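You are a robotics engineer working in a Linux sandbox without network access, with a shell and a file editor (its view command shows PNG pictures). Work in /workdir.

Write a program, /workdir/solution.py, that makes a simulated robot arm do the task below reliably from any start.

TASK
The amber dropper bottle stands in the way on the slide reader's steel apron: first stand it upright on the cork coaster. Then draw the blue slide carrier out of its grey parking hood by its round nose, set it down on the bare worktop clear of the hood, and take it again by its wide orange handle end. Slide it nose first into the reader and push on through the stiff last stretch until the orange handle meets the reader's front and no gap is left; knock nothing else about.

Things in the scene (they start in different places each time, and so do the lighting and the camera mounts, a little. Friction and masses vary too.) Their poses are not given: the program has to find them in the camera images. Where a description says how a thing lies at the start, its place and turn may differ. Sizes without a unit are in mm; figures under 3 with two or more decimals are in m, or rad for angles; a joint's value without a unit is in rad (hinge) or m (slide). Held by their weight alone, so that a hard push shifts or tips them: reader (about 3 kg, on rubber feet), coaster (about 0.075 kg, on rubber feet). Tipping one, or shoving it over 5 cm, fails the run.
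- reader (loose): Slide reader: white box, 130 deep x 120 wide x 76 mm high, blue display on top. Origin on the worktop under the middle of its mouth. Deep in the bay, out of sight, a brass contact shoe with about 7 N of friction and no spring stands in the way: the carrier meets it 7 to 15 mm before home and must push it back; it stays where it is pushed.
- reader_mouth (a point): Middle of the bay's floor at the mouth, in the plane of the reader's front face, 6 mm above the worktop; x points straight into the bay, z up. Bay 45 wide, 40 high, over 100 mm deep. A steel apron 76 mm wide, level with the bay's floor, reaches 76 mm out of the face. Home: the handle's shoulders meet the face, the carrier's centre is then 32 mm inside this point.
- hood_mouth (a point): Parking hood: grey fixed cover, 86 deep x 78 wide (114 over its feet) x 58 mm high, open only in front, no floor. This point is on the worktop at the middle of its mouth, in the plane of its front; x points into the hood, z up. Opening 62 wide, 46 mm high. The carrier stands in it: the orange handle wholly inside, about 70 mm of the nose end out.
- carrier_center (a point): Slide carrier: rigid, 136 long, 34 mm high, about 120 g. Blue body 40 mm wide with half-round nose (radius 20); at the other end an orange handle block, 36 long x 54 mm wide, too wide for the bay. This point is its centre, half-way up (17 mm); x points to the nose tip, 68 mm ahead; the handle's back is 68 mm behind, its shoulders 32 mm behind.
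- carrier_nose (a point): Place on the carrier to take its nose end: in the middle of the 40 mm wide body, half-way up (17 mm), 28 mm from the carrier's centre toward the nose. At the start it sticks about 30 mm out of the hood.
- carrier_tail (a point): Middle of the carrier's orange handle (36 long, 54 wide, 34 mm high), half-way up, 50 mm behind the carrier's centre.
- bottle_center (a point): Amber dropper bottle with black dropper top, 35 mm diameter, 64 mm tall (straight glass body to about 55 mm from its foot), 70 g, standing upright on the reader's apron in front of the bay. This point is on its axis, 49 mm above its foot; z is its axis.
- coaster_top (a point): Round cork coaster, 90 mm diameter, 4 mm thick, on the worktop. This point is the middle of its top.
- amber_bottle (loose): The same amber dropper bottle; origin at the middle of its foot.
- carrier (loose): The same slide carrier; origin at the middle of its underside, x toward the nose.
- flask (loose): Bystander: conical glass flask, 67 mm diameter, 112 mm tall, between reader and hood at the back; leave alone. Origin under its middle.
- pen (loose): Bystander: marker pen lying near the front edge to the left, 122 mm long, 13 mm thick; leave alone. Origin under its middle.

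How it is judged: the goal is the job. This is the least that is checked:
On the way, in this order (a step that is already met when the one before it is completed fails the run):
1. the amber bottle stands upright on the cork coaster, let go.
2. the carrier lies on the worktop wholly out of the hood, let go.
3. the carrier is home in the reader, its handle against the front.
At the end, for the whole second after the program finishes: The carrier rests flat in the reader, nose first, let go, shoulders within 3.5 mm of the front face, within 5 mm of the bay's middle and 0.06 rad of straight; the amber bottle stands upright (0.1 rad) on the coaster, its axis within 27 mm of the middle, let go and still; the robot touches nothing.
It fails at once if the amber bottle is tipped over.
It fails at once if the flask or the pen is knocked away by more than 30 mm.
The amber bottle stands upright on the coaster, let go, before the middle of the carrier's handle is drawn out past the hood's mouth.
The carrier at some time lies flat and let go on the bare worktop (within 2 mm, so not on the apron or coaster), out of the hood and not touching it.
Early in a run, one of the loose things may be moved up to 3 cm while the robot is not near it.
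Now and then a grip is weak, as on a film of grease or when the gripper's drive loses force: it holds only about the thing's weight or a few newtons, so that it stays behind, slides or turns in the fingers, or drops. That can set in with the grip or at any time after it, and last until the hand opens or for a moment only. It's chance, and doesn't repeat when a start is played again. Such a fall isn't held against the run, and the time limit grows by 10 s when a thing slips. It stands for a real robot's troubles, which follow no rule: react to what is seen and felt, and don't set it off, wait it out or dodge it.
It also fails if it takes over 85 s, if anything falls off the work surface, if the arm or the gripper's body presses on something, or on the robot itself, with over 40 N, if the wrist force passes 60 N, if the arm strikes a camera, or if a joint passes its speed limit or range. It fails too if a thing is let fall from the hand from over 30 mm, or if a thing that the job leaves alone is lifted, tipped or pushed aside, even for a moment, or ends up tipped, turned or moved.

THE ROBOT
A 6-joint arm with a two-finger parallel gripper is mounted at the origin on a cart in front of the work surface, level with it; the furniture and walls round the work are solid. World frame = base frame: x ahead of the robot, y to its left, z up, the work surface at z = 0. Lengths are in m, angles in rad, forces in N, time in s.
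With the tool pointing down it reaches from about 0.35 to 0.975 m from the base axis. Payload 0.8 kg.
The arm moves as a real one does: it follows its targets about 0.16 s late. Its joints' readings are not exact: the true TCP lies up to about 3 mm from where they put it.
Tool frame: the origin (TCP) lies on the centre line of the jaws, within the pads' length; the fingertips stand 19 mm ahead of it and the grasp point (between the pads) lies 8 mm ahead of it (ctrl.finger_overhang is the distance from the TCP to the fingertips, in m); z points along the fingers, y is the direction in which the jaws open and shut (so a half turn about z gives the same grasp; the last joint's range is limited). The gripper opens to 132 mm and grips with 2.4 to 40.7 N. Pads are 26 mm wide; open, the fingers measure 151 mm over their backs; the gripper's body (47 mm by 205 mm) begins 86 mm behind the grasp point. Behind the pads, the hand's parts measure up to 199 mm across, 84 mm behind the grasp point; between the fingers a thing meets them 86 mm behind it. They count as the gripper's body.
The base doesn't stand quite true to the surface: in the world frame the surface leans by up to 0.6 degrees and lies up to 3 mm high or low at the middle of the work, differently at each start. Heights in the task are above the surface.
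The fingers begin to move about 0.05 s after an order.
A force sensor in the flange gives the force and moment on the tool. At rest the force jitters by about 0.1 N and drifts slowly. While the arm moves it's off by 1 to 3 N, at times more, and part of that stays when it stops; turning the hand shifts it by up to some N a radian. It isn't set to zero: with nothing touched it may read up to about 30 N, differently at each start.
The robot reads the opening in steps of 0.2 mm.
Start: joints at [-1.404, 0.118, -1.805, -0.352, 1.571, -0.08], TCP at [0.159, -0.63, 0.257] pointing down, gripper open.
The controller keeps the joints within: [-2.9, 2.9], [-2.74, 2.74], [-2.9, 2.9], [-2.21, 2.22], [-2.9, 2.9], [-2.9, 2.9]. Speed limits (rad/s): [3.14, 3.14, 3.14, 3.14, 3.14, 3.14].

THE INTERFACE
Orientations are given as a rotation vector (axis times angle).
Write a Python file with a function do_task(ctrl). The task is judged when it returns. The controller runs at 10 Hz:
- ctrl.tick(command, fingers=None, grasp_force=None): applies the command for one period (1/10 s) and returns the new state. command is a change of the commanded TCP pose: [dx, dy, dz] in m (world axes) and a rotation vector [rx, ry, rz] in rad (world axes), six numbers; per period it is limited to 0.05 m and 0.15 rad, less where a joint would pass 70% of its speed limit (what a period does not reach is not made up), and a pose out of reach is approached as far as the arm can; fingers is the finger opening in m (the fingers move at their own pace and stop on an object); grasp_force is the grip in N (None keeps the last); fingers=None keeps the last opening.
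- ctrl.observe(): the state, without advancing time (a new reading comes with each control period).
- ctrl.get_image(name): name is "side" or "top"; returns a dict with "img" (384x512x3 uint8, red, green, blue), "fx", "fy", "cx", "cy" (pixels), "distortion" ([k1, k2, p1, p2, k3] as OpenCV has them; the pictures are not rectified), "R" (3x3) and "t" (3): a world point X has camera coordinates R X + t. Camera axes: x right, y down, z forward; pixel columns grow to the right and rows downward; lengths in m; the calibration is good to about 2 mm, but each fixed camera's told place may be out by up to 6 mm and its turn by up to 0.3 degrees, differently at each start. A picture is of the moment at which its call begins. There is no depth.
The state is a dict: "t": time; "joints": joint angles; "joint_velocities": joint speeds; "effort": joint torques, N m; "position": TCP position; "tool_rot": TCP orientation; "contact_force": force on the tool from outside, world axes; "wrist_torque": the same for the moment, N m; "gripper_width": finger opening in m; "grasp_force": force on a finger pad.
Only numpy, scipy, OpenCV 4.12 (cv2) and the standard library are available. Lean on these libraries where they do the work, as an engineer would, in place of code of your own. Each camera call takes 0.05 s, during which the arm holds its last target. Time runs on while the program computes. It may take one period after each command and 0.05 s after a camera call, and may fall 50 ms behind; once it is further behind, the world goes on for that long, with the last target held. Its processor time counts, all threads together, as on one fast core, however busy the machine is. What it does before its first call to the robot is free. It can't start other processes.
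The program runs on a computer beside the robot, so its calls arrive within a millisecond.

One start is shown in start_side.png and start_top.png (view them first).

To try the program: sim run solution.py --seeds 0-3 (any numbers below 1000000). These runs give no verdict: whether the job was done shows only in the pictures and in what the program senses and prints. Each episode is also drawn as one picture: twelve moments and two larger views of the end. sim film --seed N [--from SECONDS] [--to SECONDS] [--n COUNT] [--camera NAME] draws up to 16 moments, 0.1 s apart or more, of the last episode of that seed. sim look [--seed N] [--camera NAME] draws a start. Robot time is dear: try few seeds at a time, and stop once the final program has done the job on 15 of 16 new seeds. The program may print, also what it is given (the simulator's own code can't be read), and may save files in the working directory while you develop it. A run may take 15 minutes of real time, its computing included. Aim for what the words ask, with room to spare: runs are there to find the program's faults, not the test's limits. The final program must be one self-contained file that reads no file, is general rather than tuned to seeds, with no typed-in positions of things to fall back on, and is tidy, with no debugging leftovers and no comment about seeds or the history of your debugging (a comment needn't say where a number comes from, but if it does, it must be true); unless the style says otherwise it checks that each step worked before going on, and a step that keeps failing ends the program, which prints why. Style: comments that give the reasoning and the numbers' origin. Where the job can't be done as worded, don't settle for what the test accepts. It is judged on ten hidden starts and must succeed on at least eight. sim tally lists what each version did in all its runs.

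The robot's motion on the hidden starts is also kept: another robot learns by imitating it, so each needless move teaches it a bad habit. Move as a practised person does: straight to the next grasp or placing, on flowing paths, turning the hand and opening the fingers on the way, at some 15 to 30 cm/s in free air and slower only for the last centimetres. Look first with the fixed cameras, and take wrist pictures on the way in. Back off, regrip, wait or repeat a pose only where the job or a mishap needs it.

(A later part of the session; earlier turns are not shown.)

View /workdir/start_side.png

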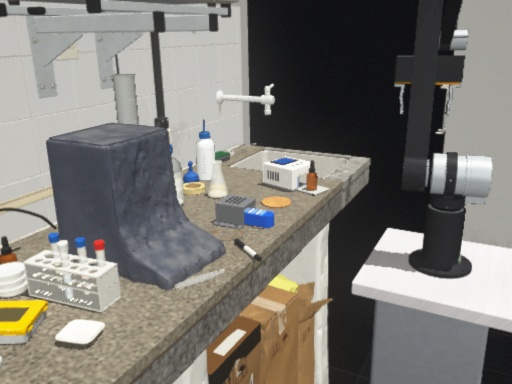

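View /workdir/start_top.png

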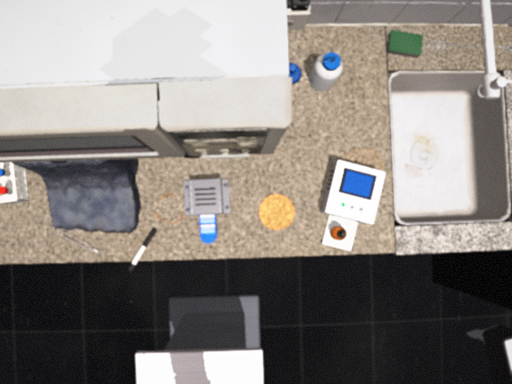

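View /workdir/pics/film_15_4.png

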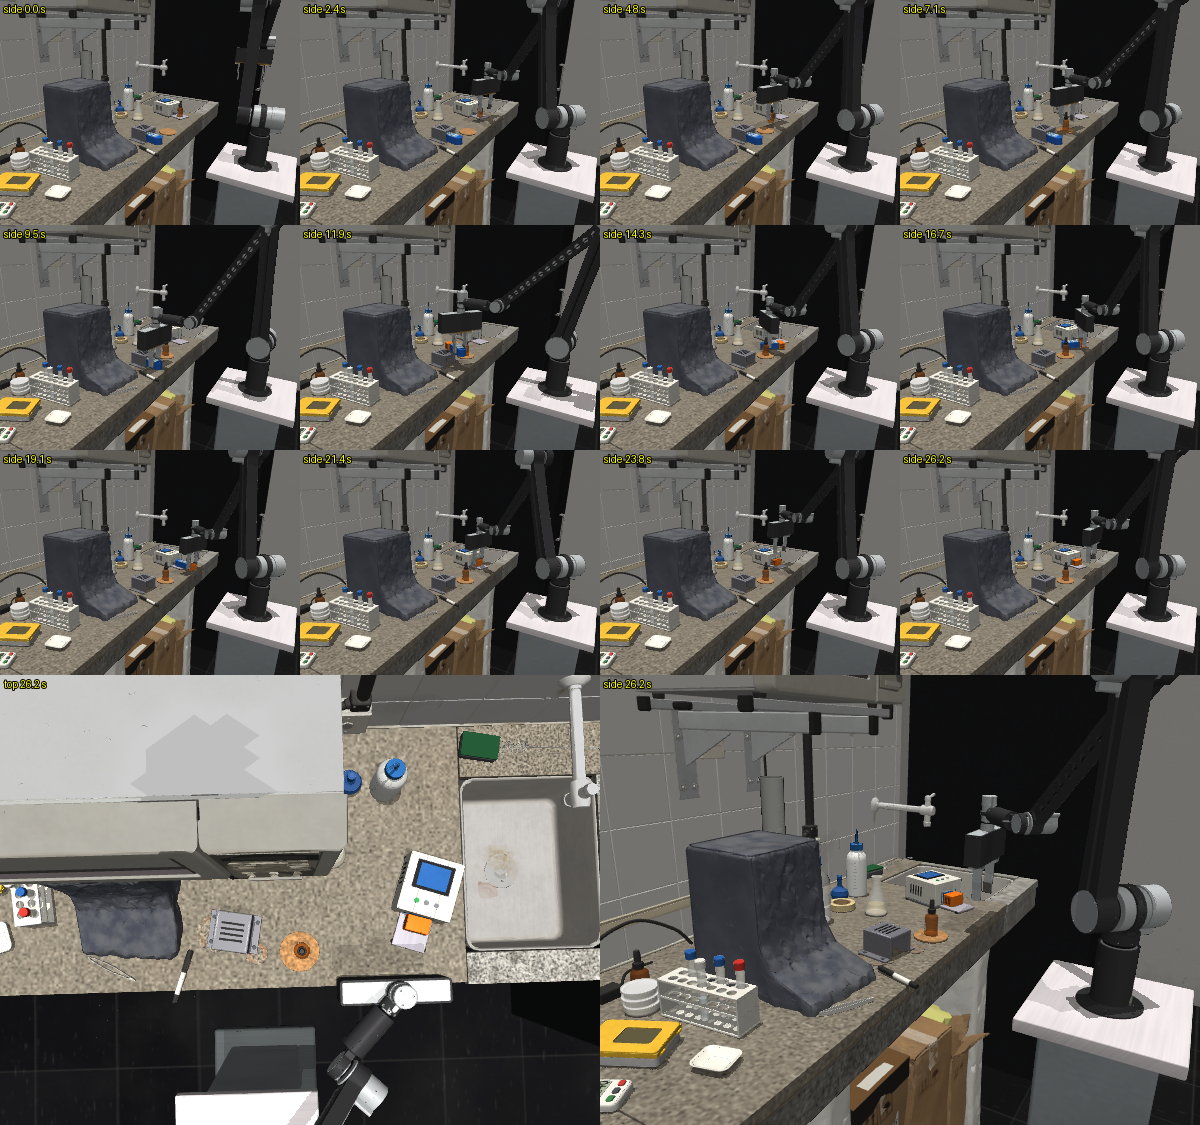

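```bash
cd /workdir; cat > jt.py <<'E'
import pickle,sys,numpy as np
from scipy.spatial.transform import Rotation as Ro
np.set_printoptions(precision=1,suppress=True,linewidth=250,floatmode='fixed')
log,ims,ev=pickle.load(open('data/r%s.pkl'%sys.argv[1],'rb'));t0,t1=map(float,sys.argv[2:4]);f0=None
for c,o,s,n,f in log:
    if t0<=s['t']<=t1:
        if f0 is None:f0=s['contact_force']
        Z=Ro.from_euler('z',c[3]%np.pi-np.pi*(c[3]%np.pi>np.pi/2)).inv()
        r=(Ro.from_rotvec(s['tool_rot'])*(Ro.from_euler('z',c[3])*Ro.from_euler('x',np.pi)).inv()).as_rotvec()
        print('%.2f'%s['t'],'p',Z.apply(s['position'])*1e3,'e',Z.apply(s['position']-c[:3])*1e3,'rot',Z.apply(r)*1e3,'F',Z.apply(s['contact_force']-f0),'v',s['joint_velocities'],'w%.0f'%(s['gripper_width']*1e3),n[-16:])
E
python3 jt.py 0020 19.9 23.4; echo;python3 jt.py 4170 24.2 26.3; echo; python3 jt.py 4170 15.1 16;echo; python3 jt.py 3151 19.2 22.2; echo;  python3 jt.py 2663 22.6 25.2
```

```text
19.95 p [ 558.2 -227.4   41.3] e [-17.1   0.2   0.8] rot [0.1 0.0 0.2] F [0.0 0.0 0.0] v [0.1 0.2 0.3 0.1 0.0 0.1] w54 rrier/slide_home
20.05 p [ 569.5 -227.7   41.1] e [-12.1   0.1   0.9] rot [ 0.3 -0.5  0.3] F [ 1.0 -0.0  1.2] v [0.1 0.2 0.2 0.1 0.0 0.1] w54 rrier/slide_home
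20.15 p [ 577.5 -227.9   40.9] e [-6.6 -0.0  0.9] rot [ 0.3 -0.7  0.4] F [0.1 0.7 1.5] v [0.0 0.1 0.1 0.0 0.0 0.0] w54 rrier/slide_home
20.25 p [ 581.5 -228.3   40.5] e [-5.1 -0.4  0.6] rot [-1.3  1.9  2.8] F [-2.1  0.8  2.2] v [ 0.0  0.1  0.1  0.1 -0.2 -0.2] w54 rrier/slide_home
20.35 p [ 581.7 -230.1   39.4] e [-7.4 -2.0 -0.5] rot [-7.1  8.0 10.1] F [-8.8  1.5  7.4] v [ 0.0  0.0  0.1  0.0 -0.1  0.2] w54 rrier/slide_home
20.45 p [ 583.8 -230.2   39.4] e [-7.3 -2.1 -0.7] rot [-6.7  8.6  7.9] F [-9.6  2.5  8.2] v [ 0.0  0.0  0.1  0.0 -0.0  0.0] w54 rrier/slide_home
20.55 p [ 585.8 -230.3   39.4] e [-7.2 -2.2 -1.0] rot [-6.0  8.7  7.4] F [-9.6  1.6  7.8] v [ 0.0  0.0  0.1  0.0 -0.0  0.0] w54 rrier/slide_home
20.65 p [ 587.7 -230.2   39.4] e [-7.2 -2.1 -1.2] rot [-5.7  9.0  7.0] F [-9.8  2.2  7.4] v [ 0.0  0.0  0.0  0.0 -0.0  0.0] w54 rrier/slide_home
20.75 p [ 589.4 -230.3   39.5] e [-7.3 -2.1 -1.4] rot [-5.3  9.4  6.6] F [-9.5  2.0  6.8] v [ 0.0  0.0  0.0  0.0 -0.0  0.0] w54 rrier/slide_home
20.85 p [ 591.2 -230.3   39.5] e [-7.4 -2.1 -1.5] rot [-5.1  9.8  6.2] F [-9.4  1.5  6.9] v [0.0 0.0 0.0 0.0 0.0 0.0] w54 rrier/slide_home
20.95 p [ 592.2 -230.3   39.3] e [-8.3 -2.0 -1.8] rot [-5.6 12.1  5.1] F [-13.1   3.3   9.2] v [ 0.0  0.0  0.0  0.0 -0.0  0.0] w54 rrier/slide_home
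21.05 p [ 592.4 -230.3   39.2] e [-9.3 -2.2 -2.4] rot [-6.4 16.3  3.0] F [-17.0   4.6  13.5] v [ 0.0  0.0  0.0  0.0 -0.0  0.0] w54 rrier/slide_home
21.15 p [ 593.9 -230.7   39.2] e [-8.4 -2.9 -3.3] rot [-6.7 15.7  4.8] F [-13.0   2.2   9.5] v [ 0.0  0.0  0.0  0.0 -0.0  0.0] w54 rrier/slide_home
21.25 p [ 594.0 -230.8   39.2] e [-9.5 -2.9 -3.8] rot [-6.7 17.8  4.7] F [-14.6   2.9  10.2] v [ 0.0  0.0  0.0  0.0 -0.0  0.0] w54 rrier/slide_home
21.35 p [ 594.1 -230.8   39.2] e [-10.4  -3.0  -4.4] rot [-7.0 20.7  4.1] F [-15.7   3.2  10.7] v [ 0.0  0.0  0.0  0.0 -0.0  0.0] w54 rrier/slide_home
21.45 p [ 594.8 -230.9   39.2] e [-10.5  -3.2  -5.0] rot [-7.2 21.4  4.3] F [-13.1   2.1   7.7] v [ 0.0  0.0  0.0  0.0  0.0 -0.0] w54 rrier/slide_home
21.55 p [ 595.4 -231.0   39.2] e [-11.2  -3.3  -5.2] rot [-7.2 22.5  4.5] F [-13.9   2.3   7.7] v [-0.0  0.0  0.0  0.0 -0.0 -0.0] w54 rrier/slide_home
21.65 p [ 596.0 -231.1   39.2] e [-11.6  -3.4  -5.4] rot [-7.3 23.5  4.8] F [-13.5   2.1   7.2] v [0.0 0.0 0.0 0.0 0.0 0.0] w54 rrier/slide_home
21.75 p [ 597.0 -231.2   39.3] e [-11.9  -3.5  -5.6] rot [-7.5 24.1  4.8] F [-13.8   1.9   7.0] v [ 0.0  0.0  0.0  0.0 -0.0  0.0] w54 rrier/slide_home
21.85 p [ 598.0 -231.3   39.4] e [-12.0  -3.6  -5.7] rot [-7.7 24.6  4.8] F [-13.9   1.8   6.7] v [ 0.0  0.0  0.0  0.0 -0.0  0.0] w54 rrier/slide_home
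21.95 p [ 599.0 -231.4   39.4] e [-12.1  -3.6  -5.8] rot [-7.7 25.0  4.8] F [-13.6   1.4   6.9] v [ 0.0  0.0  0.0  0.0 -0.0  0.0] w54 rrier/slide_home
22.05 p [ 600.0 -231.5   39.4] e [-12.2  -3.7  -5.9] rot [-7.9 25.3  4.7] F [-12.9   2.2   6.7] v [ 0.0  0.0  0.0  0.0 -0.0  0.0] w54 rrier/slide_home
22.15 p [ 601.1 -231.5   39.5] e [-12.5  -3.8  -6.0] rot [-8.0 25.7  4.7] F [-12.7   1.8   6.2] v [0.0 0.0 0.0 0.0 0.0 0.0] w54 rrier/slide_home
22.25 p [ 602.2 -231.6   39.5] e [-12.7  -3.8  -6.0] rot [-8.1 26.0  4.6] F [-13.0   2.3   6.1] v [ 0.0  0.0  0.0  0.0 -0.0  0.0] w54 rrier/slide_home
22.35 p [ 603.1 -231.7   39.6] e [ 0.9 -0.0  0.1] rot [-8.0 25.0  4.1] F [-10.8   1.5   4.7] v [-0.0 -0.0  0.0  0.0  0.0  0.0] w54 /slide_home/halt
22.45 p [ 603.0 -232.0   39.3] e [ 0.8 -0.3  1.1] rot [-5.6 18.8  5.8] F [-9.7  3.1  4.2] v [-0.0  0.0 -0.0 -0.1  0.1 -0.0] w54 ier/w/touch_down
22.55 p [ 602.9 -232.0   39.2] e [ 0.7 -0.3  2.5] rot [-6.5 13.5  5.4] F [-8.2  2.7  6.1] v [-0.0  0.0 -0.0 -0.0  0.0 -0.0] w54 ier/w/touch_down
22.65 p [ 602.9 -232.0   39.1] e [ 0.7 -0.3  3.8] rot [-7.1 11.1  5.1] F [-9.3  3.2  7.4] v [-0.0  0.0 -0.0 -0.0  0.0  0.0] w54 ier/w/touch_down
22.75 p [ 602.9 -232.0   39.1] e [ 0.7 -0.3 -0.0] rot [-7.4 10.1  5.1] F [-10.8   3.9  10.0] v [-0.0  0.0 -0.0  0.0  0.0 -0.0] w54 ier/w/touch_down
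22.85 p [ 607.6 -229.7   40.8] e [5.4 1.9 1.7] rot [ 7.2 -6.4  2.9] F [-0.8 -1.1 -0.4] v [-0.0 -0.1  0.1  0.2  0.4  0.1] w58 _carrier/release
22.95 p [ 608.7 -227.3   41.2] e [6.5 4.4 2.0] rot [ 5.8 -8.7  9.9] F [1.0 0.3 0.7] v [ 0.0 -0.0 -0.1  0.2 -0.0 -0.4] w73 _carrier/release
23.05 p [ 608.8 -225.8   41.3] e [ 6.6  5.9 -1.3] rot [ 1.7 -7.7  9.8] F [-0.5  0.4  3.4] v [ 0.0 -0.0  0.0  0.1 -0.0  0.0] w76 ch/travel/follow
23.15 p [ 606.9 -224.6   41.4] e [  4.7   7.0 -10.9] rot [ 8.5 -3.3  8.9] F [0.3 0.9 2.1] v [-0.0 -0.1 -0.0  0.2 -0.1  0.0] w76 ch/travel/follow
23.25 p [ 602.1 -230.3   46.9] e [ -0.1   1.3 -21.7] rot [-5.2  8.5  3.5] F [-0.6  0.3  2.0] v [-0.1 -0.2  0.0  0.2  0.1  0.0] w76 ch/travel/follow
23.35 p [ 600.6 -232.3   60.1] e [ -1.6  -0.6 -25.4] rot [ 6.4  1.5 -4.4] F [0.8 2.0 2.5] v [-0.1 -0.3 -0.0  0.3 -0.0  0.0] w76 ch/travel/follow

24.22 p [ 481.9 -358.0   27.1] e [-17.2   0.2   0.9] rot [ 0.5 -0.3  0.2] F [0.0 0.0 0.0] v [0.1 0.2 0.3 0.1 0.0 0.1] w54 rrier/slide_home
24.32 p [ 493.3 -358.2   26.9] e [-12.2   0.2   0.9] rot [ 0.5 -0.9  0.5] F [ 1.5 -2.4 -0.4] v [0.1 0.1 0.2 0.1 0.0 0.1] w54 rrier/slide_home
24.42 p [ 501.6 -357.9   26.7] e [-6.4  0.5  1.0] rot [ 0.5 -1.0  1.4] F [ 1.0 -0.9 -0.9] v [0.1 0.1 0.1 0.0 0.0 0.1] w54 rrier/slide_home
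24.52 p [ 505.2 -358.7   26.5] e [-5.3 -0.2  1.1] rot [-6.5  5.2 10.4] F [-0.9 -0.1  0.4] v [ 0.0  0.1  0.1 -0.0 -0.2 -0.2] w54 rrier/slide_home
24.62 p [ 505.5 -361.0   26.3] e [-7.4 -2.4  1.1] rot [-7.7  8.1 17.6] F [-7.5  3.6  7.7] v [ 0.0  0.0  0.1  0.0 -0.2  0.0] w54 rrier/slide_home
24.72 p [ 506.8 -362.1   26.3] e [-8.3 -3.8  0.8] rot [-10.0  11.2  16.7] F [-8.9  3.6  9.3] v [ 0.0  0.0  0.1  0.0 -0.0  0.0] w54 rrier/slide_home
24.82 p [ 508.2 -362.1   26.3] e [-8.7 -4.1  0.2] rot [-10.1  12.7  15.9] F [-10.3   4.2  10.4] v [ 0.0  0.0  0.0  0.0 -0.0  0.0] w54 rrier/slide_home
24.92 p [ 509.6 -362.1   26.3] e [-8.9 -4.4 -0.4] rot [-10.3  13.8  14.2] F [-9.9  3.6  9.1] v [ 0.0  0.0  0.0  0.0 -0.0  0.0] w54 rrier/slide_home
25.02 p [ 510.9 -362.0   26.3] e [-9.4 -4.7 -0.9] rot [-10.5  15.1  13.5] F [-8.8  2.0  7.3] v [ 0.0  0.0  0.0  0.0 -0.0  0.0] w54 rrier/slide_home
25.12 p [ 512.0 -362.0   26.3] e [-10.0  -4.7  -1.2] rot [-10.6  16.3  12.1] F [-8.6  1.8  6.8] v [ 0.0  0.0  0.0  0.0 -0.0  0.0] w54 rrier/slide_home
25.22 p [ 513.5 -362.0   26.3] e [-10.5  -4.7  -1.4] rot [-10.5  17.1  11.5] F [-8.4  2.1  5.8] v [ 0.0  0.0  0.0  0.0 -0.0  0.0] w54 rrier/slide_home
25.32 p [ 515.2 -361.9   26.2] e [-10.8  -4.7  -1.5] rot [-10.4  17.5  10.4] F [-8.1  1.7  5.7] v [ 0.0  0.0  0.0  0.0 -0.0  0.0] w54 rrier/slide_home
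25.42 p [ 516.0 -361.9   26.2] e [-12.0  -4.8  -1.7] rot [-9.7 19.8  2.9] F [-12.7   3.7   9.1] v [ 0.0  0.0  0.0  0.1 -0.0 -0.0] w54 rrier/slide_home
25.52 p [ 516.1 -361.9   26.1] e [-13.0  -5.1  -2.2] rot [-10.1  23.7  -0.6] F [-16.3   5.9  13.4] v [ 0.0 -0.0  0.0  0.0 -0.0  0.0] w54 rrier/slide_home
25.62 p [ 516.2 -361.9   26.1] e [-13.5  -5.7  -3.3] rot [-10.5  26.7  -1.7] F [-17.0   6.1  13.8] v [ 0.0 -0.0  0.0  0.0 -0.0  0.0] w54 rrier/slide_home
25.72 p [ 516.2 -361.9   26.0] e [-13.8  -6.2  -4.3] rot [-10.8  28.6  -2.5] F [-16.4   5.4  13.1] v [ 0.0  0.0  0.0  0.0 -0.0  0.0] w54 rrier/slide_home
25.82 p [ 523.1 -358.8   27.0] e [6.8 3.1 1.0] rot [  4.8   8.5 -10.5] F [ 0.8 -0.8 -3.3] v [ 0.1 -0.0  0.1  0.3 -0.4 -0.7] w58 e_and_check/halt
25.92 p [ 523.0 -355.7   26.6] e [6.8 6.2 0.5] rot [-0.9 10.7 -7.1] F [-6.3  3.7  3.5] v [ 0.0 -0.0 -0.1 -0.1 -0.0 -0.3] w70 nd_check/release
26.02 p [ 522.8 -355.3   26.2] e [ 8.3  6.5 -2.5] rot [0.8 6.2 0.4] F [-6.6  5.0  6.3] v [-0.0  0.0  0.0 -0.0  0.0 -0.2] w72 and_check/follow
26.12 p [ 522.2 -356.0   26.7] e [12.6  5.7 -9.8] rot [ 5.9 -0.1  9.5] F [ 0.9 -0.9 -1.4] v [-0.0 -0.1 -0.0 -0.1  0.0 -0.1] w72 and_check/follow
26.22 p [ 521.6 -359.6   33.9] e [-0.6 -3.6  7.2] rot [-3.9 -8.1  8.3] F [ 1.3 -0.8  1.1] v [-0.0 -0.0  0.0 -0.0 -0.0  0.0] w72 heck/follow/halt

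15.17 p [  31.4 -490.8   20.2] e [ 2.0 -0.5 -0.1] rot [0.9 1.8 3.2] F [0.0 0.0 0.0] v [-0.0 -0.0 -0.0  0.0  0.0  0.0] w72 ke_handle/follow
15.27 p [  31.2 -490.3   20.2] e [11.2  0.1 -0.1] rot [ 0.7 -5.9  2.9] F [ 1.3  0.4 -0.2] v [-0.1 -0.0 -0.0 -0.0  0.2 -0.0] w72 ke_handle/follow
15.37 p [  29.5 -490.3   20.4] e [25.2  0.5  0.1] rot [  0.0 -27.7 -10.5] F [3.3 0.6 2.3] v [-0.2 -0.0 -0.0  0.0  0.3 -0.3] w72 ke_handle/follow
15.47 p [  11.5 -489.8   20.1] e [25.1  1.2 -0.2] rot [ 2.2 -2.4 -7.8] F [-2.4  4.0  4.8] v [-0.5 -0.0 -0.0 -0.0  0.9  0.5] w72 ke_handle/follow
15.57 p [  10.1 -489.9   20.5] e [37.8  1.3  0.2] rot [ -0.5 -52.4 -10.3] F [10.2  9.5 11.2] v [-0.3 -0.0 -0.0  0.1  0.7 -0.3] w72 ke_handle/follow
15.67 p [   9.0 -490.0   20.7] e [5.7 2.7 0.2] rot [ -2.7 -89.4 -14.7] F [12.7 13.2 16.4] v [ 0.0  0.0  0.0  0.0 -0.1  0.0] w72 ndle/follow/halt
15.77 p [  -8.6 -489.2   20.6] e [-11.9   3.6   0.2] rot [ 8.1 21.4 18.5] F [ 1.6  1.2 -7.7] v [-0.1 -0.1  0.0  0.2 -2.1  1.2] w75 _carrier/release
15.87 p [ -11.9 -488.8   20.8] e [-15.2   4.0  -3.1] rot [  6.9  27.7 -14.1] F [-4.1  1.9 -1.1] v [ 0.2 -0.0 -0.0  0.0  0.8  0.6] w76 ch/travel/follow
15.97 p [   3.5 -488.0   20.6] e [  0.2   4.8 -13.1] rot [  8.4 -11.5  -1.9] F [ 1.9  0.9 -0.0] v [-0.1 -0.1 -0.0  0.2  0.3 -0.1] w76 ch/travel/follow

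19.27 p [ 478.9 -195.3   39.7] e [-12.3  -1.6  -0.7] rot [-0.4  4.4 -0.5] F [0.0 0.0 0.0] v [ 0.1  0.1  0.2  0.0 -0.0  0.1] w54 rrier/slide_home
19.37 p [ 485.8 -194.8   39.9] e [-11.3  -1.1  -0.5] rot [-1.0  4.1  0.3] F [ 0.5 -0.3 -1.3] v [ 0.1  0.1  0.1  0.0 -0.0  0.1] w54 rrier/slide_home
19.47 p [ 492.9 -194.3   39.8] e [-15.2  -0.6  -0.5] rot [-1.0  3.9  0.6] F [ 0.5  0.2 -1.5] v [0.1 0.1 0.2 0.0 0.0 0.1] w54 rrier/slide_home
19.57 p [ 502.8 -193.9   39.9] e [-18.4  -0.2  -0.4] rot [-0.2  3.1  1.0] F [ 1.0  1.1 -1.0] v [0.1 0.2 0.3 0.1 0.0 0.1] w54 rrier/slide_home
19.67 p [ 514.8 -193.8   40.1] e [-19.4   0.0  -0.3] rot [0.1 2.5 1.1] F [ 0.9  0.8 -1.5] v [0.1 0.2 0.3 0.1 0.0 0.1] w54 rrier/slide_home
19.77 p [ 527.6 -193.7   40.2] e [-19.6   0.1  -0.2] rot [0.3 2.0 1.1] F [ 1.8 -0.9 -0.8] v [0.1 0.2 0.3 0.1 0.0 0.1] w54 rrier/slide_home
19.87 p [ 540.4 -193.7   40.2] e [-17.8   0.1  -0.2] rot [0.3 1.7 1.2] F [ 1.5  0.3 -2.1] v [0.1 0.2 0.3 0.1 0.0 0.1] w54 rrier/slide_home
19.97 p [ 551.9 -193.7   40.4] e [-12.9   0.1   0.0] rot [0.5 1.1 1.1] F [ 0.1 -0.1 -1.5] v [ 0.1  0.2  0.2  0.1 -0.0  0.1] w54 rrier/slide_home
20.07 p [ 560.2 -193.5   40.4] e [-7.2  0.3  0.0] rot [0.3 0.9 1.3] F [ 1.7  0.5 -3.1] v [ 0.0  0.1  0.1  0.0 -0.0  0.0] w54 rrier/slide_home
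20.17 p [ 564.7 -193.2   40.3] e [-5.1  0.6  0.1] rot [-0.5  2.2  2.5] F [-0.1  0.4 -1.9] v [ 0.0  0.0  0.1  0.2 -0.2 -0.1] w54 rrier/slide_home
20.27 p [ 564.9 -194.1   39.1] e [-7.4 -0.3 -1.1] rot [-3.6  8.7 10.9] F [-8.0  2.0  4.0] v [-0.0  0.0  0.0  0.1  0.0 -0.0] w54 rrier/slide_home
20.37 p [ 566.4 -194.8   38.8] e [-7.6 -1.0 -1.7] rot [-4.0 10.1  9.8] F [-8.6  2.6  4.8] v [ 0.0  0.0  0.1  0.0 -0.1  0.0] w54 rrier/slide_home
20.47 p [ 568.1 -195.4   38.9] e [-7.7 -1.7 -2.0] rot [-6.1 11.3  9.0] F [-8.3  2.2  4.5] v [ 0.0  0.0  0.0  0.0 -0.0  0.0] w54 rrier/slide_home
20.57 p [ 569.6 -195.7   39.0] e [-7.9 -2.1 -2.3] rot [-7.4 12.3  7.6] F [-7.7  2.1  4.3] v [ 0.0  0.0  0.0  0.0 -0.0  0.0] w54 rrier/slide_home
20.67 p [ 571.1 -196.0   39.2] e [-8.3 -2.4 -2.5] rot [-8.2 13.3  6.4] F [-8.3  1.4  3.9] v [ 0.0  0.0  0.0  0.0 -0.0  0.0] w54 rrier/slide_home
20.77 p [ 572.5 -196.1   39.3] e [-8.5 -2.4 -2.7] rot [-8.2 14.1  6.1] F [-9.0  1.7  3.0] v [ 0.0  0.0  0.0  0.0 -0.0  0.0] w54 rrier/slide_home
20.87 p [ 574.1 -196.0   39.4] e [-8.6 -2.4 -2.8] rot [-8.0 14.5  5.7] F [-7.6  2.1  3.6] v [ 0.0  0.0  0.0  0.0 -0.0  0.0] w54 rrier/slide_home
20.97 p [ 575.7 -196.0   39.5] e [-8.8 -2.4 -3.0] rot [-8.0 15.1  5.7] F [-8.1  2.7  3.6] v [ 0.0  0.0  0.0  0.1 -0.1 -0.0] w54 rrier/slide_home
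21.07 p [ 575.9 -196.2   38.9] e [-10.4  -2.7  -3.9] rot [-9.0 19.5  8.7] F [-11.3   2.3   5.3] v [ 0.0  0.0  0.0  0.0 -0.0 -0.0] w54 rrier/slide_home
21.17 p [ 576.0 -196.3   38.7] e [-11.5  -2.8  -4.5] rot [-9.8 23.2  9.7] F [-15.3   3.5  10.0] v [ 0.0  0.0  0.0  0.0 -0.0 -0.0] w54 rrier/slide_home
21.27 p [ 576.1 -196.3   38.7] e [-11.8  -3.1  -5.6] rot [-10.6  26.2   9.9] F [-17.1   4.2  10.2] v [ 0.0  0.0  0.0  0.0 -0.0  0.0] w54 rrier/slide_home
21.37 p [ 576.2 -196.3   38.7] e [-12.0  -3.3  -6.6] rot [-11.3  28.4   9.8] F [-16.1   3.8   9.3] v [ 0.0  0.0  0.0  0.0 -0.0  0.0] w54 rrier/slide_home
21.47 p [ 579.7 -196.7   39.8] e [ 3.5 -0.4  1.1] rot [-11.1  21.4   2.5] F [ 0.9 -0.5 -5.5] v [-0.0 -0.0  0.1  0.0  0.3 -0.6] w58 e_and_check/halt
21.57 p [ 580.1 -201.0   41.8] e [ 3.9 -4.7  3.1] rot [-19.2  10.8  -0.5] F [-1.9 -1.5 -1.9] v [-0.1 -0.0 -0.1 -0.2  0.1  0.3] w70 nd_check/release
21.67 p [ 580.3 -199.5   41.4] e [ 5.9 -3.2 -0.0] rot [-10.5   0.8  -0.5] F [-0.4 -1.2 -0.7] v [-0.0 -0.0 -0.0 -0.0  0.3 -0.1] w72 and_check/follow
21.77 p [ 579.6 -191.5   40.7] e [10.1  4.9 -8.4] rot [17.7 -7.9  1.8] F [ 2.4  1.0 -2.0] v [ 0.0 -0.1 -0.1  0.0  0.1 -0.0] w72 and_check/follow
21.87 p [ 574.9 -190.3   46.7] e [ 13.6   6.0 -15.4] rot [-0.1 -0.5 10.9] F [ 2.6 -1.0 -2.3] v [ 0.0 -0.3 -0.1  0.2 -0.1 -0.0] w72 and_check/follow
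21.97 p [ 568.4 -187.9   57.6] e [ 19.4   8.4 -20.7] rot [10.3 -5.1 11.1] F [ 1.7  1.5 -2.3] v [-0.1 -0.4 -0.2  0.2 -0.5 -0.1] w72 and_check/follow
22.07 p [ 557.5 -191.3   72.5] e [ 25.2   5.0 -18.6] rot [ 6.4 -6.6  6.9] F [ 2.7  1.1 -3.2] v [-0.1 -0.5 -0.2  0.3  0.2 -0.1] w72 and_check/follow
22.17 p [ 543.2 -193.0   86.7] e [ 25.7   3.3 -14.3] rot [ 1.1 -6.3  6.1] F [ 1.9 -0.8 -3.2] v [-0.1 -0.5 -0.3  0.2 -0.1 -0.1] w72 and_check/follow

22.66 p [ 598.5 -154.6   36.4] e [-22.5   0.2  -1.2] rot [1.0 6.1 7.4] F [0.0 0.0 0.0] v [0.0 0.2 0.3 0.1 0.0 0.0] w54 rrier/slide_home
22.76 p [ 609.9 -155.5   36.4] e [-24.1  -0.2  -1.2] rot [1.5 6.1 7.0] F [-0.8 -0.6  0.4] v [ 0.0  0.2  0.3  0.1 -0.0  0.1] w54 rrier/slide_home
22.86 p [ 622.4 -156.3   36.4] e [-24.6  -0.5  -1.2] rot [1.4 6.2 6.6] F [-0.8  0.5 -0.1] v [ 0.1  0.2  0.3  0.1 -0.0  0.1] w54 rrier/slide_home
22.96 p [ 635.2 -156.8   36.4] e [-24.6  -0.6  -1.2] rot [1.4 6.3 6.5] F [-1.8  0.6 -1.6] v [ 0.1  0.2  0.3  0.1 -0.0  0.1] w54 rrier/slide_home
23.06 p [ 647.1 -157.2   36.4] e [-15.3  -0.9  -1.2] rot [1.5 6.1 6.4] F [ 0.4  0.0 -1.0] v [0.0 0.2 0.2 0.1 0.0 0.1] w54 rrier/slide_home
23.16 p [ 654.7 -157.4   36.4] e [-11.9  -1.0  -1.2] rot [1.0 5.9 3.4] F [ 0.5  0.2 -0.3] v [ 0.0  0.1  0.2  0.1 -0.0  0.1] w54 rrier/slide_home
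23.26 p [ 660.5 -157.4   36.4] e [-8.6 -0.9 -1.2] rot [0.3 5.4 1.9] F [ 0.4  0.2 -2.1] v [ 0.0  0.1  0.1  0.0 -0.0  0.0] w54 rrier/slide_home
23.36 p [ 664.7 -157.3   36.4] e [-6.8 -0.7 -1.2] rot [-0.2  5.0  1.3] F [ 0.6  1.0 -1.8] v [ 0.0  0.1  0.1  0.0 -0.0  0.0] w54 rrier/slide_home
23.46 p [ 666.3 -157.3   36.3] e [-7.8 -0.6 -1.3] rot [-0.8  9.3  1.8] F [-8.3  1.8  5.9] v [-0.0  0.0  0.1  0.1 -0.0 -0.0] w54 rrier/slide_home
23.56 p [ 668.0 -158.1   36.2] e [-7.6 -1.3 -2.0] rot [1.5 9.9 6.1] F [-8.0  2.2  5.8] v [-0.0  0.0  0.1  0.0  0.0 -0.0] w54 rrier/slide_home
23.66 p [ 669.4 -158.2   36.2] e [-7.7 -1.5 -2.6] rot [ 1.2 11.1  6.9] F [-8.6  2.2  4.9] v [ 0.0  0.0  0.0  0.0 -0.0  0.0] w54 rrier/slide_home
23.76 p [ 670.6 -158.3   36.2] e [-8.0 -1.5 -3.2] rot [ 1.1 12.4  7.2] F [-8.7  2.5  4.7] v [ 0.0  0.0  0.0  0.0 -0.0  0.0] w54 rrier/slide_home
23.86 p [ 671.7 -158.3   36.3] e [-8.3 -1.5 -3.6] rot [ 0.9 13.6  6.9] F [-8.2  1.9  4.3] v [ 0.0  0.0  0.0  0.0 -0.0  0.0] w54 rrier/slide_home
23.96 p [ 672.8 -158.2   36.3] e [-8.7 -1.5 -4.1] rot [ 0.8 14.6  6.5] F [-7.9  1.9  3.4] v [ 0.0  0.0  0.0  0.0 -0.0  0.0] w54 rrier/slide_home
24.06 p [ 674.0 -158.2   36.3] e [-9.1 -1.4 -4.4] rot [ 0.7 15.7  6.5] F [-8.0  1.9  3.0] v [ 0.0  0.0  0.0  0.0 -0.0  0.0] w54 rrier/slide_home
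24.16 p [ 674.9 -158.4   36.2] e [-9.8 -1.5 -4.8] rot [ 0.3 17.7  1.9] F [-9.3  2.6  3.4] v [-0.0  0.0  0.0  0.0 -0.0 -0.0] w54 rrier/slide_home
24.26 p [ 675.1 -159.0   36.0] e [-10.9  -2.2  -5.4] rot [ 2.6 19.5 -2.2] F [-12.7   3.7   6.3] v [-0.0  0.0  0.0  0.1  0.1 -0.0] w54 rrier/slide_home
24.36 p [ 675.2 -159.0   35.9] e [-11.5  -2.4  -6.1] rot [ 2.5 22.5 -4.1] F [-15.6   4.3   8.4] v [0.0 0.0 0.0 0.0 0.0 0.0] w54 rrier/slide_home
24.46 p [ 675.3 -159.0   35.9] e [-11.6  -2.7  -7.1] rot [ 1.9 24.7 -5.2] F [-15.3   4.2   7.7] v [ 0.0 -0.0  0.0  0.0 -0.0 -0.0] w54 rrier/slide_home
24.56 p [ 678.6 -159.8   36.3] e [ 3.3 -0.8  0.4] rot [ -1.2  18.4 -10.2] F [ 4.4 -0.6 -7.1] v [ 0.0 -0.0  0.1  0.1  0.1  0.0] w58 e_and_check/halt
24.66 p [ 680.6 -159.2   38.0] e [ 5.3 -0.2  2.1] rot [-1.6  4.2 -4.3] F [ 3.1 -0.2 -5.3] v [-0.0 -0.1 -0.1  0.0  0.1 -0.0] w70 nd_check/release
24.76 p [ 677.0 -157.3   34.4] e [ 3.4  1.7 -4.2] rot [0.1 7.4 0.3] F [ 1.0  0.8 -6.0] v [ 0.0 -0.0 -0.1 -0.0  0.0 -0.0] w72 and_check/follow
24.86 p [ 674.0 -155.2   33.6] e [  5.4   3.6 -12.7] rot [3.0 9.4 3.6] F [ 1.7  0.3 -5.6] v [ 0.0 -0.1 -0.1  0.0 -0.0 -0.0] w72 and_check/follow
24.96 p [ 671.0 -154.1   40.9] e [ 10.6   4.4 -18.4] rot [3.9 4.0 5.6] F [ 2.2  2.5 -6.6] v [-0.0 -0.3 -0.1  0.1  0.0 -0.0] w72 and_check/follow
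25.06 p [ 663.9 -156.8   53.5] e [ 15.8   1.2 -22.0] rot [-0.6  2.1  2.9] F [ 1.2  0.2 -6.0] v [-0.1 -0.4 -0.2  0.2  0.0 -0.0] w72 and_check/follow
25.16 p [ 653.7 -157.7   68.5] e [ 22.3  -0.3 -19.7] rot [-1.3 -0.4  1.3] F [ 2.0  1.2 -5.7] v [-0.1 -0.5 -0.3  0.2  0.0 -0.1] w72 and_check/follow
```

```bash
cd /workdir; python3 show.py 3151 13.0 16.3 | cut -c1-170; cat > g.py <<'E'
import pickle,sys,cv2,numpy as np
T=[]
for t in sys.argv[1:]:
    log,ims,ev=pickle.load(open('data/r%s.pkl'%t,'rb'));print(t,[e[1] for e in ev if 'PLATE' in e[1] and e[0]>1][-9:],[e[1] for e in ev][-7:],sep='\n')
    im=ims[-2][2]['img'];r,g,b=cv2.split(im.astype(float));m=cv2.blur((r-b)*(r-g>70),(11,11));y,x=np.unravel_index(m[:,250:].argmax(),m[:,250:].shape);x+=250
    T.append(cv2.resize(im[y-24:y+24,x-24:x+24,::-1],None,fx=8,fy=8,interpolation=cv2.INTER_CUBIC))
cv2.imwrite('T.png',np.hstack(T))
E
python3 g.py 8138 4170 2663 3151 | sed "s/\", \"/\n/g" | cut -c1-130
```

View /workdir/T.png

```text
13.07 [ 415.0 -226.0   55.0] -1.51 e [-1.1 18.6 17.0] F [ 0.5 -0.5 -0.7] M [ 2.8 -0.8  0.8] w39.9 g40 est_carrier/set_down/travel/follow
13.17 [ 415.0 -232.0   46.0] -1.54 e [-2.4 15.6 13.0] F [ 0.1  0.1 -1.3] M [5.0 1.2 0.0] w39.9 g40 est_carrier/set_down/travel/follow
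13.27 [ 415.0 -235.0   39.0] -1.55 e [-2.8  9.8 10.8] F [-0.6 -1.1 -2.0] M [ 4.2 -1.7  0.5] w39.9 g40 est_carrier/set_down/travel/follow
13.37 [ 414.0 -236.0   36.0] -1.56 e [-3.7  3.8  6.8] F [ 0.8 -0.9  0.3] M [ 5.7 -2.2  0.8] w39.9 g40 est_carrier/set_down/travel/follow
13.47 [ 414.0 -236.0   35.0] -1.56 e [-4.6 -1.9  4.0] F [ 0.7 -0.7 -0.8] M [-4.0  6.2  0.5] w39.9 g40 rest_carrier/set_down/w/touch_down
13.57 [ 414.0 -236.0   33.0] -1.56 e [-1.3 -0.2  3.2] F [-1.0 -0.7 -2.3] M [2.0 1.5 0.4] w39.9 g40 rest_carrier/set_down/w/touch_down
13.67 [ 414.0 -236.0   32.0] -1.56 e [-0.3  0.4  2.8] F [ 0.1 -0.6 -0.7] M [1.6 1.9 0.4] w39.9 g40 rest_carrier/set_down/w/touch_down
13.77 [ 414.0 -236.0   30.0] -1.56 e [1.3 2.3 2.7] F [-0.2 -0.8 -0.3] M [12.7 -6.3  1.0] w39.9 g40 rest_carrier/set_down/w/touch_down
13.87 [ 414.0 -236.0   29.0] -1.56 e [1.3 2.1 2.7] F [-0.1 -1.0 -1.1] M [2.4 1.4 1.9] w39.9 g40 rest_carrier/set_down/w/touch_down
13.97 [ 414.0 -236.0   28.0] -1.56 e [2.4 2.5 3.3] F [-0.1 -0.1 -0.1] M [11.1  0.8  0.9] w39.9 g40 rest_carrier/set_down/w/touch_down
14.07 [ 414.0 -236.0   26.0] -1.56 e [3.6 1.8 4.5] F [-2.3  0.9  5.3] M [49.1 30.4  2.7] w39.9 g40 rest_carrier/set_down/w/touch_down
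14.17 [ 414.0 -236.0   31.0] -1.56 e [ 4.3  1.2 -0.0] F [-0.7  1.3  5.2] M [56.3 20.9  2.3] w39.9 g40 rest_carrier/set_down/w/touch_down
      > touch_down 30.7
14.27 [ 414.0 -236.0   31.0] -1.56 e [ 1.5 -0.8 -1.1] F [-0.0  0.2  0.4] M [-1.2 -2.8  2.6] w44.4 g0 rier/rest_carrier/set_down/release
14.37 [ 414.0 -236.0   31.0] -1.56 e [-2.4 -3.4 -2.2] F [ 0.6 -0.3  0.4] M [0.9 2.0 1.1] w62.2 g0 rier/rest_carrier/set_down/release
14.47 [ 414.0 -236.0   31.0] -1.56 e [-1.1 -3.4 -0.7] F [ 0.5 -0.1  0.9] M [ 0.3 -1.8  0.7] w70.8 g0 rier/rest_carrier/set_down/release
      > fit ['PLATE_EDGES'] [  411.8  -243.5 -1568.2] d[-0.6  0.3  5.2] sup 0.90 seen 1.00
      > fit ['READER_EDGES'] [ 569.  -261.6  -91.5] d[-0.   0.2 -2.1] sup 0.96 seen 0.79
      > fit ['COASTER_EDGES'] [ 464.8 -157.4    0. ] d[-0.  0.  0.] sup 1.00 seen 1.00
      > fit ['BOTTLE_EDGES'] [ 468.5 -158.7  -88.2] d[-0.1 -0.1  0. ] sup 1.00 seen 1.00
      > fit ['CARRIER_EDGES'] [ 416.2 -268.4 1587. ] d[ 4.8 -1.2 16.4] sup 0.97 seen 0.47
      > check_hold [ 24.3 -68.8]
14.62 [ 415.0 -239.0   31.0] -1.56 e [0.1 1.2 0.4] F [ 0.7 -0.7  0.8] M [-1.8 -2.4  0.7] w71.9 g0 load_carrier/take_handle/follow
14.72 [ 415.0 -249.0   31.0] -1.56 e [-1.6 11.6 -0.7] F [-0.7  0.3  0.3] M [3.2 3.5 0.6] w71.9 g0 load_carrier/take_handle/follow
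14.82 [ 416.0 -265.0   31.0] -1.56 e [-0.7 20.8  1.5] F [-0.5 -0.0  1.1] M [0.9 2.4 0.8] w72.1 g0 load_carrier/take_handle/follow
14.92 [ 417.0 -283.0   31.0] -1.56 e [-0.2 24.8  2.7] F [-0.4 -1.2 -0.4] M [ 1.5 -0.0  0.3] w72.1 g0 load_carrier/take_handle/follow
15.02 [ 418.0 -298.0   31.0] -1.56 e [-0.6 22.8  2.0] F [-0.8 -1.3  0.0] M [0.0 0.7 0.1] w72.1 g0 load_carrier/take_handle/follow
15.12 [ 418.0 -308.0   31.0] -1.56 e [-1.1 16.5  1.7] F [ 1.5 -0.0  1.4] M [-1.2 -1.0  1.2] w72.1 g0 load_carrier/take_handle/follow
15.22 [ 419.0 -314.0   31.0] -1.56 e [-2.3  9.4  1.1] F [-0.3 -0.3  0.8] M [-1.0 -1.1  0.2] w72.1 g0 load_carrier/take_handle/follow
15.32 [ 419.0 -316.0   31.0] -1.56 e [-4.3  1.0  0.7] F [-0.5 -0.4  0.2] M [-1.4 -1.9  0.1] w72.1 g0 load_carrier/take_handle/follow
15.42 [ 419.0 -316.0   31.0] -1.56 e [-1.8 -0.2  0.5] F [1.0 0.5 0.2] M [-0.6 -2.7  1.1] w72.1 g0 load_carrier/take_handle/settle
15.52 [ 419.0 -316.0   31.0] -1.56 e [-1.5 -0.7  0.3] F [ 0.5 -0.6  0.4] M [-3.4  3.4  0.9] w67.6 g0 load_carrier/take_handle/grip
15.62 [ 419.0 -316.0   31.0] -1.56 e [0.6 1.5 0.2] F [0.4 0.0 1.0] M [-1.1 -2.1 -0.4] w53.9 g40 load_carrier/take_handle/grip
15.72 [ 419.0 -316.0   31.0] -1.56 e [0.8 1.6 0.2] F [ 0.4 -0.6  0.5] M [1.9 1.1 1.9] w53.9 g40 load_carrier/take_handle/grip
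15.82 [ 419.0 -316.0   34.0] -1.56 e [ 0.9  1.6 -3.3] F [ 0.1 -0.3  0.5] M [-0.9 -1.8  2.4] w53.9 g40 rrier/present_to_bay/travel/follow
15.92 [ 419.0 -316.0   43.0] -1.58 e [  0.3   1.9 -11.4] F [ 0.9 -0.8 -1.4] M [-9.5 -8.7  0.4] w53.9 g40 rrier/present_to_bay/travel/follow
16.02 [ 418.0 -316.0   47.0] -1.64 e [ -2.3   1.3 -12.6] F [-0.7 -1.5 -2.5] M [-9.1  7.7  1.8] w53.9 g40 rrier/present_to_bay/travel/follow
16.12 [ 417.0 -314.0   48.0] -1.74 e [ 0.4 -1.2 -6.3] F [-0.5 -0.5 -1.4] M [-12.2  -2.7  -0.3] w53.9 g40 rrier/present_to_bay/travel/follow
16.22 [ 416.0 -313.0   49.0] -1.85 e [ 0.4 -2.1 -4.1] F [ 1.2 -0.7 -0.6] M [-6.2  4.7  0.9] w53.9 g40 rrier/present_to_bay/travel/follow
8138
["fit ['PLATE_EDGES'] [ 351.8 -404.4 -686.4] d[  0.8   0.8 -15.2] sup 0.99 seen 1.00
fit ['PLATE_EDGES'] [ 446.6 -294.2 -352.6] d[ 0.9  0.1 -4.5] sup 0.99 seen 1.00
fit ['PLATE_EDGES'] [ 468.8 -160.9 -347.5] d[1.3 2.4 3.6] sup 1.00 seen 1.00
fit ['PLATE_EDGES'] [ 468.6 -158.2 -350.4] d[ 0.7 -0.2  3.8] sup 1.00 seen 1.00
fit ['PLATE_EDGES'] [376.8   4.5 110.8] d[ 0.3  0.3 -0.3] sup 1.00 seen 1.00
fit ['PLATE_EDGES'] [  414.9    25.7 -1578.9] d[-0.3  0.  -9.5] sup 0.67 seen 1.00
fit ['PLATE_EDGES'] [  358.2  -245.6 -3462. ] d[-1.2  0.3  0.6] sup 1.00 seen 1.00
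fit ['PLATE_EDGES'] [  385.   -261.3 -3491.5] d[ 0.1 -0.1 -0.2] sup 1.00 seen 1.00"]
["fit ['READER_EDGES'] [ 482.5 -294.8 -350.4] d[ 0.   0.  -0.7] sup 0.94 seen 1.00
fit ['CARRIER_EDGES'] [  405.   -263.9 -6627.1] d[ -3.1  -0.6 -23.6] sup 0.87 seen 0.60", 'check_hold -49.2', 'touch_down 37.2', "
fit ['READER_EDGES'] [ 482.6 -294.9 -349.9] d[ 0.1 -0.1  0.5] sup 0.98 seen 0.96
fit ['CARRIER_EDGES'] [ 510.9 -308.  -348.7] d[-1.7 -2.1  1.2] sup 1.00 seen 0.36"]
4170
["fit ['PLATE_EDGES'] [ 4.632e+02  4.000e-01 -3.940e+01] d[ 0.1  0.2 -0.9] sup 0.99 seen 1.00
fit ['PLATE_EDGES'] [385.6   2.5 -40.7] d[0.  0.  1.4] sup 1.00 seen 1.00
fit ['PLATE_EDGES'] [  460.8  -154.2 -1980.7] d[-0.1  1.2 -7. ] sup 0.50 seen 1.00
fit ['PLATE_EDGES'] [  312.7  -125.5 -3141.9] d[ 0.2  0.5 -3.4] sup 1.00 seen 1.00
fit ['PLATE_EDGES'] [  312.5  -125.6 -3142.9] d[-0.2 -0.  -1. ] sup 1.00 seen 1.00
fit ['PLATE_EDGES'] [  423.2  -306.5 -3057.6] d[-0.4  1.2  3.5] sup 0.97 seen 1.00
fit ['PLATE_EDGES'] [  419.4  -224.3 -3142.6] d[-0.1 -0.6 -2.9] sup 1.00 seen 1.00
fit ['PLATE_EDGES'] [  419.   -224.2 -3144.1] d[-0.4  0.1 -1.5] sup 1.00 seen 1.00
fit ['PLATE_EDGES'] [  458.5  -306.  -3068.3] d[0.  0.3 2. ] sup 1.00 seen 1.00"]
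["fit ['CARRIER_EDGES'] [ 593.9 -293.9   68.9] d[ 0.2 -0.3  9.5] sup 1.00 seen 0.36
fit ['PLATE_EDGES'] [  458.5  -306.  -3068.3] d[0.  0.3 2. ] sup 1.00 seen 1.00
fit ['READER_EDGES'] [ 563.9 -295.8   76.4] d[ 0.1 -0.2  2.8] sup 0.95 seen 0.98
fit ['COASTER_EDGES'] [ 553.9 -149.9   -0. ] d[-0.  0.  0.] sup 1.00 seen 1.00
fit ['BOTTLE_EDGES'] [ 557.5 -150.    78.9] d[0.2 0.1 0. ] sup 0.96 seen 1.00
fit ['CARRIER_EDGES'] [ 594.1 -291.4   91.1] d[-1.6  1.9 17.4] sup 0.97 seen 0.36
fit ['CARRIER_EDGES'] [ 593.9 -290.7   90.4] d[-1.9  2.7 13.9] sup 0.97 seen 0.36"]
2663
["fit ['PLATE_EDGES'] [ 579.9 -352.1 -330.6] d[1.2 0.4 4.6] sup 1.00 seen 1.00
fit ['PLATE_EDGES'] [ 493.1 -219.2 -331.3] d[ 0.5 -0.5 -1.6] sup 1.00 seen 1.00
fit ['PLATE_EDGES'] [ 488.7 -215.2 -334.5] d[-0.1  0.2 -0.3] sup 1.00 seen 1.00
fit ['PLATE_EDGES'] [ 487.2  -58.2 -279.4] d[ 0.4 -0.7  1.4] sup 1.00 seen 1.00
fit ['PLATE_EDGES'] [ 482.3   54.8 -234.9] d[0.5 1.2 1.1] sup 0.97 seen 1.00
fit ['PLATE_EDGES'] [ 411.5   72.9 -235.3] d[-0.  -0.1 -3.7] sup 1.00 seen 1.00
fit ['PLATE_EDGES'] [ 426.7    4.4 -778.2] d[-0.4 -0.2  0.6] sup 0.99 seen 1.00
fit ['PLATE_EDGES'] [ 489.3 -318.  -306.5] d[-0.8  0.1  3.2] sup 0.99 seen 1.00
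fit ['PLATE_EDGES'] [ 520.1 -327.  -317.9] d[-0.  -0.2  0. ] sup 1.00 seen 1.00"]
['touch_down 35.6', "fit ['PLATE_EDGES'] [ 520.1 -327.  -317.9] d[-0.  -0.2  0. ] sup 1.00 seen 1.00
fit ['READER_EDGES'] [ 617.7 -360.1 -336.9] d[-0.2 -0.5  6.3] sup 0.96 seen 0.66
fit ['COASTER_EDGES'] [ 488.9 -214.5   -0. ] d[ 0.1 -0.1  0. ] sup 1.00 seen 0.99
fit ['BOTTLE_EDGES'] [ 490.  -214.9 -334.5] d[ 0. -0.  0.] sup 1.00 seen 1.00
fit ['CARRIER_EDGES'] [ 649.3 -374.2 -337.6] d[ 1.3 -3.8  5.7] sup 1.00 seen 0.27
fit ['CARRIER_EDGES'] [ 648.8 -373.2 -338. ] d[ 0.9 -2.5 -1.1] sup 1.00 seen 0.27"]
3151
["fit ['PLATE_EDGES'] [ 449.4 -343.  -361. ] d[ -1.   -4.2 -14.3] sup 1.00 seen 1.00
fit ['PLATE_EDGES'] [ 525.7 -265.2  -86.6] d[-0.  -0.6  4. ] sup 1.00 seen 1.00
fit ['PLATE_EDGES'] [ 466.8 -159.3  -85.3] d[-1.3  1.2 -3.2] sup 0.99 seen 1.00
fit ['PLATE_EDGES'] [ 464.4 -158.1  -88.2] d[ 0.2 -0.2 -1.3] sup 0.99 seen 1.00
fit ['PLATE_EDGES'] [ 442.6    7.3 -163.7] d[-0.  -0.3  1.9] sup 1.00 seen 1.00
fit ['PLATE_EDGES'] [ 364.7   19.3 -167.4] d[-0.5  0.2 -1.3] sup 0.99 seen 1.00
fit ['PLATE_EDGES'] [  411.8  -243.5 -1568.2] d[-0.6  0.3  5.2] sup 0.90 seen 1.00
fit ['PLATE_EDGES'] [  435.   -254.3 -3278.5] d[ 1.1  0.2 -7.8] sup 1.00 seen 1.00
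fit ['PLATE_EDGES'] [  468.1  -250.6 -3256.7] d[0.2 0.4 2.3] sup 1.00 seen 1.00"]
["fit ['PLATE_EDGES'] [  468.1  -250.6 -3256.7] d[0.2 0.4 2.3] sup 1.00 seen 1.00
fit ['READER_EDGES'] [ 569.  -261.7  -91.1] d[ 0.4 -1.6 15.9] sup 0.94 seen 0.79
fit ['COASTER_EDGES'] [ 464.8 -157.5    0. ] d[ 0.2 -0.1  0. ] sup 0.93 seen 0.63
fit ['BOTTLE_EDGES'] [ 468.5 -158.7  -88.2] d[0. 0. 0.] sup 0.00 seen 0.00
fit ['BOTTLE_EDGES'] [ 468.4 -158.4  -88.2] d[-0.1 -3.7 -0. ] sup 0.00 seen 0.00
fit ['CARRIER_EDGES'] [ 600.7 -265.5 -122.1] d[  0.3  -2.  -15.1] sup 1.00 seen 0.36
fit ['CARRIER_EDGES'] [ 600.5 -265.  -122.3] d[ -0.4  -0.4 -31.3] sup 1.00 seen 0.36"]
```

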